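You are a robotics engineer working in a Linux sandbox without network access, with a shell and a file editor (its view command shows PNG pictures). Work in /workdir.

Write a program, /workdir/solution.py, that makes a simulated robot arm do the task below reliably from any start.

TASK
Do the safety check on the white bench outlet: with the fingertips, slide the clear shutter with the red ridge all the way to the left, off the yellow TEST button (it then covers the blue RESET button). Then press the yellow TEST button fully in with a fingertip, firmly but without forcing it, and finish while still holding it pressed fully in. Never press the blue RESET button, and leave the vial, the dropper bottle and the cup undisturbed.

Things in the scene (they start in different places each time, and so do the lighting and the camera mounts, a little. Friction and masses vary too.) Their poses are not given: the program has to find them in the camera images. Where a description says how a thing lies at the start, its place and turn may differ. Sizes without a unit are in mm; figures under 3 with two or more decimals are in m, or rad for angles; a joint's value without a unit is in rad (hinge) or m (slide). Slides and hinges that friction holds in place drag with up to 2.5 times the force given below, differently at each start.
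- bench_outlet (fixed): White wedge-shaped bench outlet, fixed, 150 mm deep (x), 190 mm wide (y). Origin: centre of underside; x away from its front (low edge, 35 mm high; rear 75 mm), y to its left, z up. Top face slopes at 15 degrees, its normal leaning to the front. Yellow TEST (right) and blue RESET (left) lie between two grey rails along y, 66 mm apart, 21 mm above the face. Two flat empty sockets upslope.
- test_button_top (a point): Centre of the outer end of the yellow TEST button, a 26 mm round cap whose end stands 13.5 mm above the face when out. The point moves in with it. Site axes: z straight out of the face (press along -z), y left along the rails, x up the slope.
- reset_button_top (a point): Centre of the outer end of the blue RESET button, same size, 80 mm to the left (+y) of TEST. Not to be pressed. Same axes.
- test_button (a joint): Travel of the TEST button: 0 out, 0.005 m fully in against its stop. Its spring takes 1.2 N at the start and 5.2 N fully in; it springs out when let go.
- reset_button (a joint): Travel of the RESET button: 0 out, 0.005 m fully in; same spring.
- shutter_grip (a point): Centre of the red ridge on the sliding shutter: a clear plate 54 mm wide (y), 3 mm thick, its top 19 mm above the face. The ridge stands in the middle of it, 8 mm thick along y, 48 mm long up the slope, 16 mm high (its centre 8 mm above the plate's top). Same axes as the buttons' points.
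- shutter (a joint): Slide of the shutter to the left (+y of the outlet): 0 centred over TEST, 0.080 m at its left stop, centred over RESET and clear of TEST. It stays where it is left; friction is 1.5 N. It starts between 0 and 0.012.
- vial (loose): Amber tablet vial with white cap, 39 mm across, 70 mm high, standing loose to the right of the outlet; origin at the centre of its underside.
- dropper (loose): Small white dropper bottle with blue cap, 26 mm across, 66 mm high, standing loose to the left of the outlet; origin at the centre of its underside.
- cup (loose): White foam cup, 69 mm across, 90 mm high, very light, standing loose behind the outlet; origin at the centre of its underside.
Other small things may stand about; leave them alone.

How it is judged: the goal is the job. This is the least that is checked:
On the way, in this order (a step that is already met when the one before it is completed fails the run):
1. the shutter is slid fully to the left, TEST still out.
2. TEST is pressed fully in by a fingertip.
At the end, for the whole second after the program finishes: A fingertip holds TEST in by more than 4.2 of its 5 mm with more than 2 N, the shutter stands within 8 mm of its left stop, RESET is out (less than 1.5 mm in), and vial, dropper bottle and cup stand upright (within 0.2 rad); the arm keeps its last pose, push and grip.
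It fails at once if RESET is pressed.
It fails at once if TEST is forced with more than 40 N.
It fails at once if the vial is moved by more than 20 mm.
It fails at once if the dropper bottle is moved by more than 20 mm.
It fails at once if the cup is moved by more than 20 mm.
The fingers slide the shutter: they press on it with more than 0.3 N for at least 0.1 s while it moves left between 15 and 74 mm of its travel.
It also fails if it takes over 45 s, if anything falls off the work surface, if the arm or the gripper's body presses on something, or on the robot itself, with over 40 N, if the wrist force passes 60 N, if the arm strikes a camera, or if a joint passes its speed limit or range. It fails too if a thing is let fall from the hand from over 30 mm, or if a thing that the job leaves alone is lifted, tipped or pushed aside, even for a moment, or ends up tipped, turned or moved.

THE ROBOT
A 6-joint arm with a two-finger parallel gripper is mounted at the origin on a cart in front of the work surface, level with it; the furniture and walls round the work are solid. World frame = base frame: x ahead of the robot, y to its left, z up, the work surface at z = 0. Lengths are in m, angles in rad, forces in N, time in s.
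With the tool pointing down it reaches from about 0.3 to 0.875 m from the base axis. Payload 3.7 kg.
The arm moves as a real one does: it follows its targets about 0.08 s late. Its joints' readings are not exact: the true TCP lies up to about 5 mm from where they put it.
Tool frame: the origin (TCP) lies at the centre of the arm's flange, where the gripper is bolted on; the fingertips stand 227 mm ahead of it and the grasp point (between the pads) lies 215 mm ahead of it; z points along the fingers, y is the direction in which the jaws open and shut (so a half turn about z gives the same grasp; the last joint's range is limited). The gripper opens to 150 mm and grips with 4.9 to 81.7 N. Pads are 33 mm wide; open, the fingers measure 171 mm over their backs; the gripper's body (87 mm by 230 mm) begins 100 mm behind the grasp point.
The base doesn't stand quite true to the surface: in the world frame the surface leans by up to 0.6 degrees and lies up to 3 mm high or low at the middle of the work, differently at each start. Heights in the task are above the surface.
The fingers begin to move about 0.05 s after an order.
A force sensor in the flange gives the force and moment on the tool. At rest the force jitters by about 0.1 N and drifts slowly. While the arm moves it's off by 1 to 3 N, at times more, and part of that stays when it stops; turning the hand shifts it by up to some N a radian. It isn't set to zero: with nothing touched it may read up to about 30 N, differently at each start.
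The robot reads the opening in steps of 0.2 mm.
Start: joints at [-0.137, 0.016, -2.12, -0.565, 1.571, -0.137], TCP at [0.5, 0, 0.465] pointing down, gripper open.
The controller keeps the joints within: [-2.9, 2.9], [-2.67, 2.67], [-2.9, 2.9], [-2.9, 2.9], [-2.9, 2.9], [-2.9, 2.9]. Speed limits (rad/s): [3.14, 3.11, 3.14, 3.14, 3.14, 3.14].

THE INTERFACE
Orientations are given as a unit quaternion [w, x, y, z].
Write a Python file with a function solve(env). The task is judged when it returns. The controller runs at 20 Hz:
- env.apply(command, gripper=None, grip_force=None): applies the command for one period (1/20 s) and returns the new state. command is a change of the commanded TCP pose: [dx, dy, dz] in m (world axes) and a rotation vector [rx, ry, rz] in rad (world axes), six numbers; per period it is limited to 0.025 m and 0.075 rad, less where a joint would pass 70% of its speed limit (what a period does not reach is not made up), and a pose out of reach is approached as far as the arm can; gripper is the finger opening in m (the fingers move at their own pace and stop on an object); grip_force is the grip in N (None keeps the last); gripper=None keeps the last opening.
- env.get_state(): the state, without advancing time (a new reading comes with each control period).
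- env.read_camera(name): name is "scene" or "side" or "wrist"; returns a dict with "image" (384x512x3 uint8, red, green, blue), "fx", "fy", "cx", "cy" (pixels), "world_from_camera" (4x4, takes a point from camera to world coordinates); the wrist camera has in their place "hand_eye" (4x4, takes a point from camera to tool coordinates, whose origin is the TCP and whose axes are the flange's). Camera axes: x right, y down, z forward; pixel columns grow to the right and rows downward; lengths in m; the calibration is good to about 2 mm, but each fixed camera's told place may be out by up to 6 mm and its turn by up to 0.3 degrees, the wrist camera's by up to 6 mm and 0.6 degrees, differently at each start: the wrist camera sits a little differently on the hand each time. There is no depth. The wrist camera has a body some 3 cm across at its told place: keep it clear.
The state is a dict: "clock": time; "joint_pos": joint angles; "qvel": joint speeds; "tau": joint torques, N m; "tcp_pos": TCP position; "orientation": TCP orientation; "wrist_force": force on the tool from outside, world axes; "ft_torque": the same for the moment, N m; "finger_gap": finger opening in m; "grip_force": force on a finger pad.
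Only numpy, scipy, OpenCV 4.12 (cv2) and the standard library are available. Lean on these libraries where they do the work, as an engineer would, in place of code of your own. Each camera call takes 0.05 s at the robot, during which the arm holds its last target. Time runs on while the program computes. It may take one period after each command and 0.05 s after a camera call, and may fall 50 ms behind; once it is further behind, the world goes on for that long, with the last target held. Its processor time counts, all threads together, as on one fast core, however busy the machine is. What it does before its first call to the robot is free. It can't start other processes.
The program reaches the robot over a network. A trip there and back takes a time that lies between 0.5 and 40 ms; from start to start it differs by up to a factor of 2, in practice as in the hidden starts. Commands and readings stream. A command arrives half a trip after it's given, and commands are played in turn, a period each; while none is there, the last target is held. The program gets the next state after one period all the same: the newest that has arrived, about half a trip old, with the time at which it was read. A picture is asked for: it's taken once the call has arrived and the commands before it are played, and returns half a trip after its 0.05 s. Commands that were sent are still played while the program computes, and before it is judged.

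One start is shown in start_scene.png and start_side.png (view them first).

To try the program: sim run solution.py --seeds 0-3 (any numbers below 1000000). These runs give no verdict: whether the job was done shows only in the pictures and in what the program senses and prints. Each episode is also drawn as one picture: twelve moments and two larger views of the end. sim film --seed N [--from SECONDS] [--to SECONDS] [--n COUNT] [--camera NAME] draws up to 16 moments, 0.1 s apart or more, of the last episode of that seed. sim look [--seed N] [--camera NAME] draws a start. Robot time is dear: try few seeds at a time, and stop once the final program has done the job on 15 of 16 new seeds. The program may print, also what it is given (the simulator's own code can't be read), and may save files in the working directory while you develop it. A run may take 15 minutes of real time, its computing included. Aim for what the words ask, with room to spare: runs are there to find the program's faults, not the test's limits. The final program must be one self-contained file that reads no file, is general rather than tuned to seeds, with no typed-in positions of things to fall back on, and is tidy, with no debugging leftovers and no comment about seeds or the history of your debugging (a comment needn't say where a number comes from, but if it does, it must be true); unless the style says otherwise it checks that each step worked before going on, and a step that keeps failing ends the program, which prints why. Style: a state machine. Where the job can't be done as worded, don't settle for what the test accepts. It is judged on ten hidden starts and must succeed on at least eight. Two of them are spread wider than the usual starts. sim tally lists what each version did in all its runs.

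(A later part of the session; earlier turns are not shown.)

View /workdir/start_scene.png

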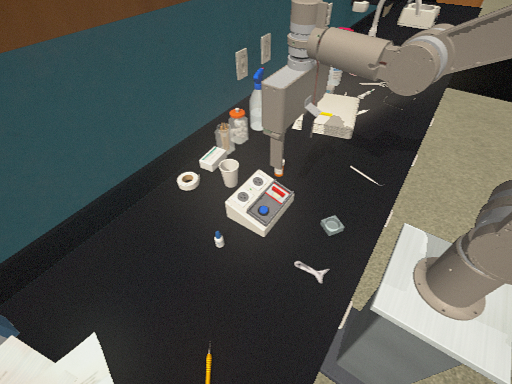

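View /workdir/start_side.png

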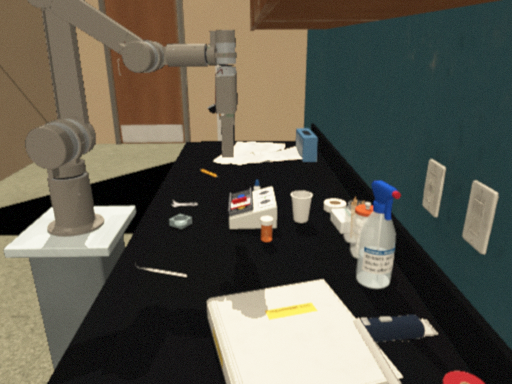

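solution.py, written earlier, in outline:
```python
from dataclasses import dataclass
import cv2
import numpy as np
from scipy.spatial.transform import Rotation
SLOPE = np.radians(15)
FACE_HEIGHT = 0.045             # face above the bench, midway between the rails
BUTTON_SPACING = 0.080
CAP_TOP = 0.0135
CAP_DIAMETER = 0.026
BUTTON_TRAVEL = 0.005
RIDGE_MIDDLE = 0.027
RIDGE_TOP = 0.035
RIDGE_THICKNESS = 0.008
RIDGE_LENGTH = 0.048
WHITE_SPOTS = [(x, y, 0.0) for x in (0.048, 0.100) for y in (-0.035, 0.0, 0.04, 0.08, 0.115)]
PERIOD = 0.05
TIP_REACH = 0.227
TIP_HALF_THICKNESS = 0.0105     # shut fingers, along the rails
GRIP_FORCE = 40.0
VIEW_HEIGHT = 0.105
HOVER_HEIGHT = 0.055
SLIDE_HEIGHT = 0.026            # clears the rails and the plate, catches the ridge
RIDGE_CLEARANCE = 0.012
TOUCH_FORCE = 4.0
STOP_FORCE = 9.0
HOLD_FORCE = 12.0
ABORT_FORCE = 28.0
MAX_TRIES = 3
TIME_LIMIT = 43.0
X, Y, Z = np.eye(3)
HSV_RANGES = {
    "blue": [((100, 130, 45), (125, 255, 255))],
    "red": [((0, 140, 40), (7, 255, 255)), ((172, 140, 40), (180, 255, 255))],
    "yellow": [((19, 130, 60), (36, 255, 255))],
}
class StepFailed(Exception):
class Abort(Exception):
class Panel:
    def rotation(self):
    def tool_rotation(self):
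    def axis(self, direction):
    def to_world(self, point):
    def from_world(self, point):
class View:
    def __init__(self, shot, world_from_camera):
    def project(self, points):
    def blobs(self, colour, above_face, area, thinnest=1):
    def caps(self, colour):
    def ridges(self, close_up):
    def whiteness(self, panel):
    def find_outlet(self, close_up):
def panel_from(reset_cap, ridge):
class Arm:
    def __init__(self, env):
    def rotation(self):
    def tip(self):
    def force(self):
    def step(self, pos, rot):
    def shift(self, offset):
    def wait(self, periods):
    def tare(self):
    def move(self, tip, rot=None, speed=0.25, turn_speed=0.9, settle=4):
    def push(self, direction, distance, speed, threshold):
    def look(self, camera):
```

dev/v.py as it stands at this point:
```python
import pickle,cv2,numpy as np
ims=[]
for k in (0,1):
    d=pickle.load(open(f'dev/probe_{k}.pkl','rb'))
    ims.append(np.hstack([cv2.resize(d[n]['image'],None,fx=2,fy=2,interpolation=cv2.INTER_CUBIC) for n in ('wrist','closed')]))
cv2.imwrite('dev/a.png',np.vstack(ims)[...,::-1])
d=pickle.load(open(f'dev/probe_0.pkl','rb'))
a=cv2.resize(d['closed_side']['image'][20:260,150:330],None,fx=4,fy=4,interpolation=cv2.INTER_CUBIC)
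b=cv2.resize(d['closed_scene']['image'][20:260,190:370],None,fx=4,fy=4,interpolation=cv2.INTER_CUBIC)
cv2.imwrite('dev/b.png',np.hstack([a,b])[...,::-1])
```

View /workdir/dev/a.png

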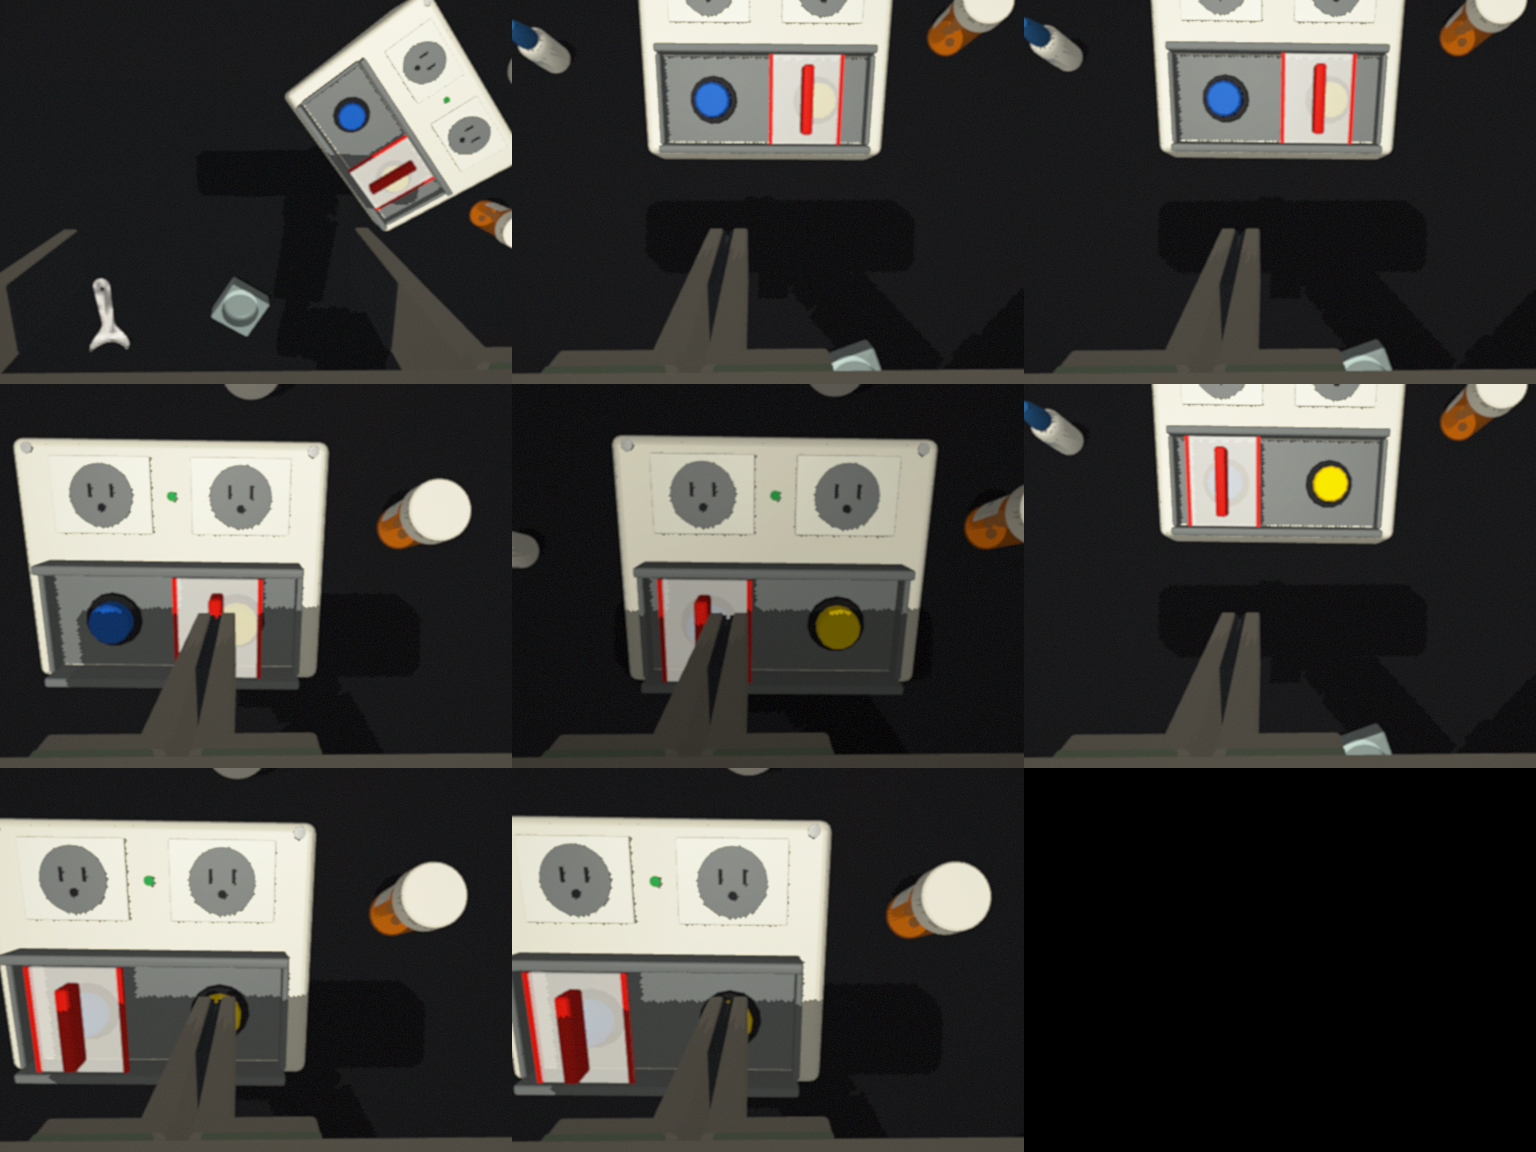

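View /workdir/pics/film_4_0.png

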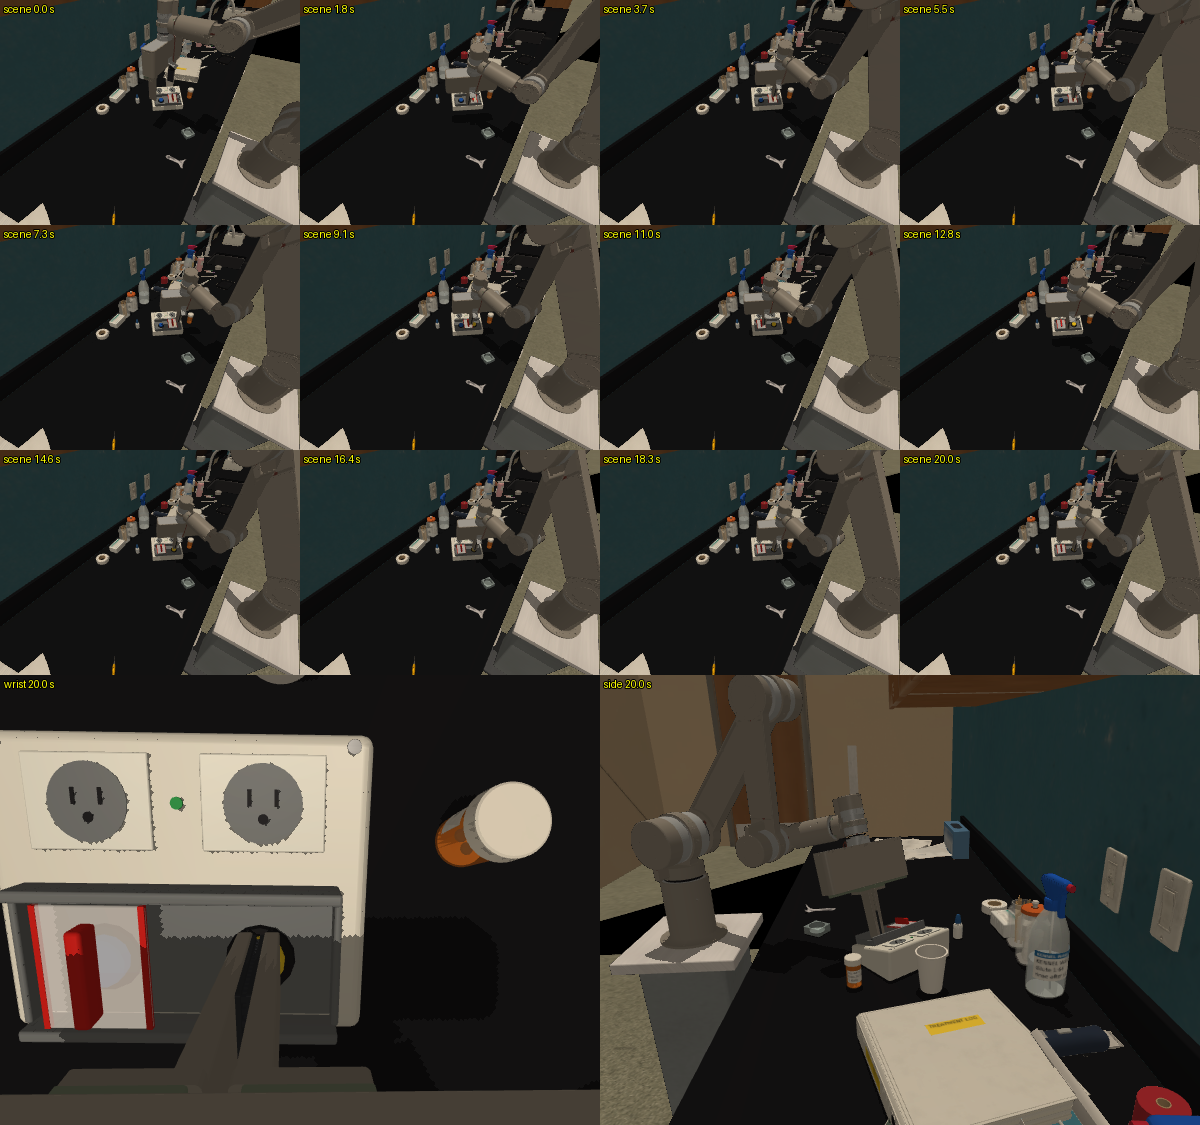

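```bash
cd /workdir; for s in $(seq 10 39); do sim look --seed $s --camera wrist; done | awk '{print $2}' > dev/looks.txt
cat > dev/t3.py <<'E'
import sys;sys.path.insert(0,'.')
from solution import *
import pickle
np.set_printoptions(precision=3,suppress=True)
d=pickle.load(open(f'dev/probe_0.pkl','rb'));s=d['s'];c=d['wrist']
T=np.eye(4);T[:3,:3]=Rotation.from_quat(s['orientation'],scalar_first=True).as_matrix();T[:3,3]=s['tcp_pos']
ims=[]
for k,f in enumerate(open('dev/looks.txt').read().split()):
    im=cv2.imread(f);ims.append(cv2.resize(im,(320,240),interpolation=cv2.INTER_AREA));c['image']=im[...,::-1].copy()
    r=View(c,T@c['hand_eye']).find_outlet(False)
    print(k+10,r and (round(r[0],2),r[1].origin,round(np.degrees(r[1].yaw)),round(r[2],4)))
cv2.imwrite('dev/a.png',np.vstack([np.hstack(ims[i:i+6]) for i in range(0,30,6)]))
E
python3 dev/t3.py
```

View /workdir/dev/a.png

```text
10 (np.float64(0.96), array([ 0.506, -0.017,  0.045]), -9, np.float64(0.0025))
11 (np.float64(0.94), array([0.495, 0.09 , 0.045]), -29, np.float64(0.0117))
12 None
13 (np.float64(0.99), array([0.554, 0.01 , 0.045]), -5, np.float64(0.0073))
14 (np.float64(0.96), array([ 0.534, -0.113,  0.045]), 34, np.float64(0.0024))
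15 None
16 (np.float64(0.97), array([0.47 , 0.054, 0.045]), -9, np.float64(0.0092))
17 (np.float64(0.97), array([ 0.475, -0.205,  0.045]), -19, np.float64(0.0033))
18 (np.float64(0.88), array([ 0.539, -0.038,  0.045]), -25, np.float64(0.0082))
19 (np.float64(0.46), array([0.603, 0.051, 0.045]), -52, np.float64(0.0104))
20 (np.float64(0.98), array([ 0.527, -0.139,  0.045]), 1, np.float64(0.0084))
21 (np.float64(0.97), array([ 0.503, -0.012,  0.045]), -17, np.float64(0.0031))
22 (np.float64(1.0), array([ 0.514, -0.067,  0.045]), 15, np.float64(0.0062))
23 (np.float64(0.49), array([ 0.588, -0.09 ,  0.045]), -23, np.float64(0.005))
24 (np.float64(0.95), array([ 0.447, -0.031,  0.045]), -1, np.float64(0.0013))
25 (np.float64(0.99), array([ 0.479, -0.185,  0.045]), -27, np.float64(0.005))
26 (np.float64(0.69), array([ 0.618, -0.053,  0.045]), 41, np.float64(0.0069))
27 (np.float64(0.97), array([ 0.547, -0.092,  0.045]), 11, np.float64(0.0089))
28 (np.float64(0.96), array([0.426, 0.037, 0.045]), -41, np.float64(0.0018))
29 (np.float64(0.97), array([ 0.488, -0.091,  0.045]), -8, np.float64(0.0088))
30 (np.float64(0.99), array([ 0.441, -0.074,  0.045]), -17, np.float64(0.0073))
31 (np.float64(0.96), array([ 0.554, -0.169,  0.045]), 10, np.float64(0.0017))
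32 (np.float64(1.0), array([ 0.45 , -0.012,  0.045]), 9, np.float64(0.0057))
33 (np.float64(0.96), array([0.505, 0.   , 0.045]), -37, np.float64(0.0102))
34 (np.float64(0.71), array([0.531, 0.116, 0.045]), -2, np.float64(0.0151))
35 (np.float64(0.95), array([ 0.525, -0.111,  0.045]), 33, np.float64(0.0013))
36 (np.float64(0.77), array([0.579, 0.011, 0.045]), 10, np.float64(0.0029))
37 (np.float64(1.0), array([0.512, 0.001, 0.045]), 15, np.float64(0.0065))
38 (np.float64(0.77), array([ 0.556, -0.162,  0.045]), -16, np.float64(0.0027))
39 (np.float64(0.98), array([0.429, 0.064, 0.045]), -14, np.float64(0.0076))
```

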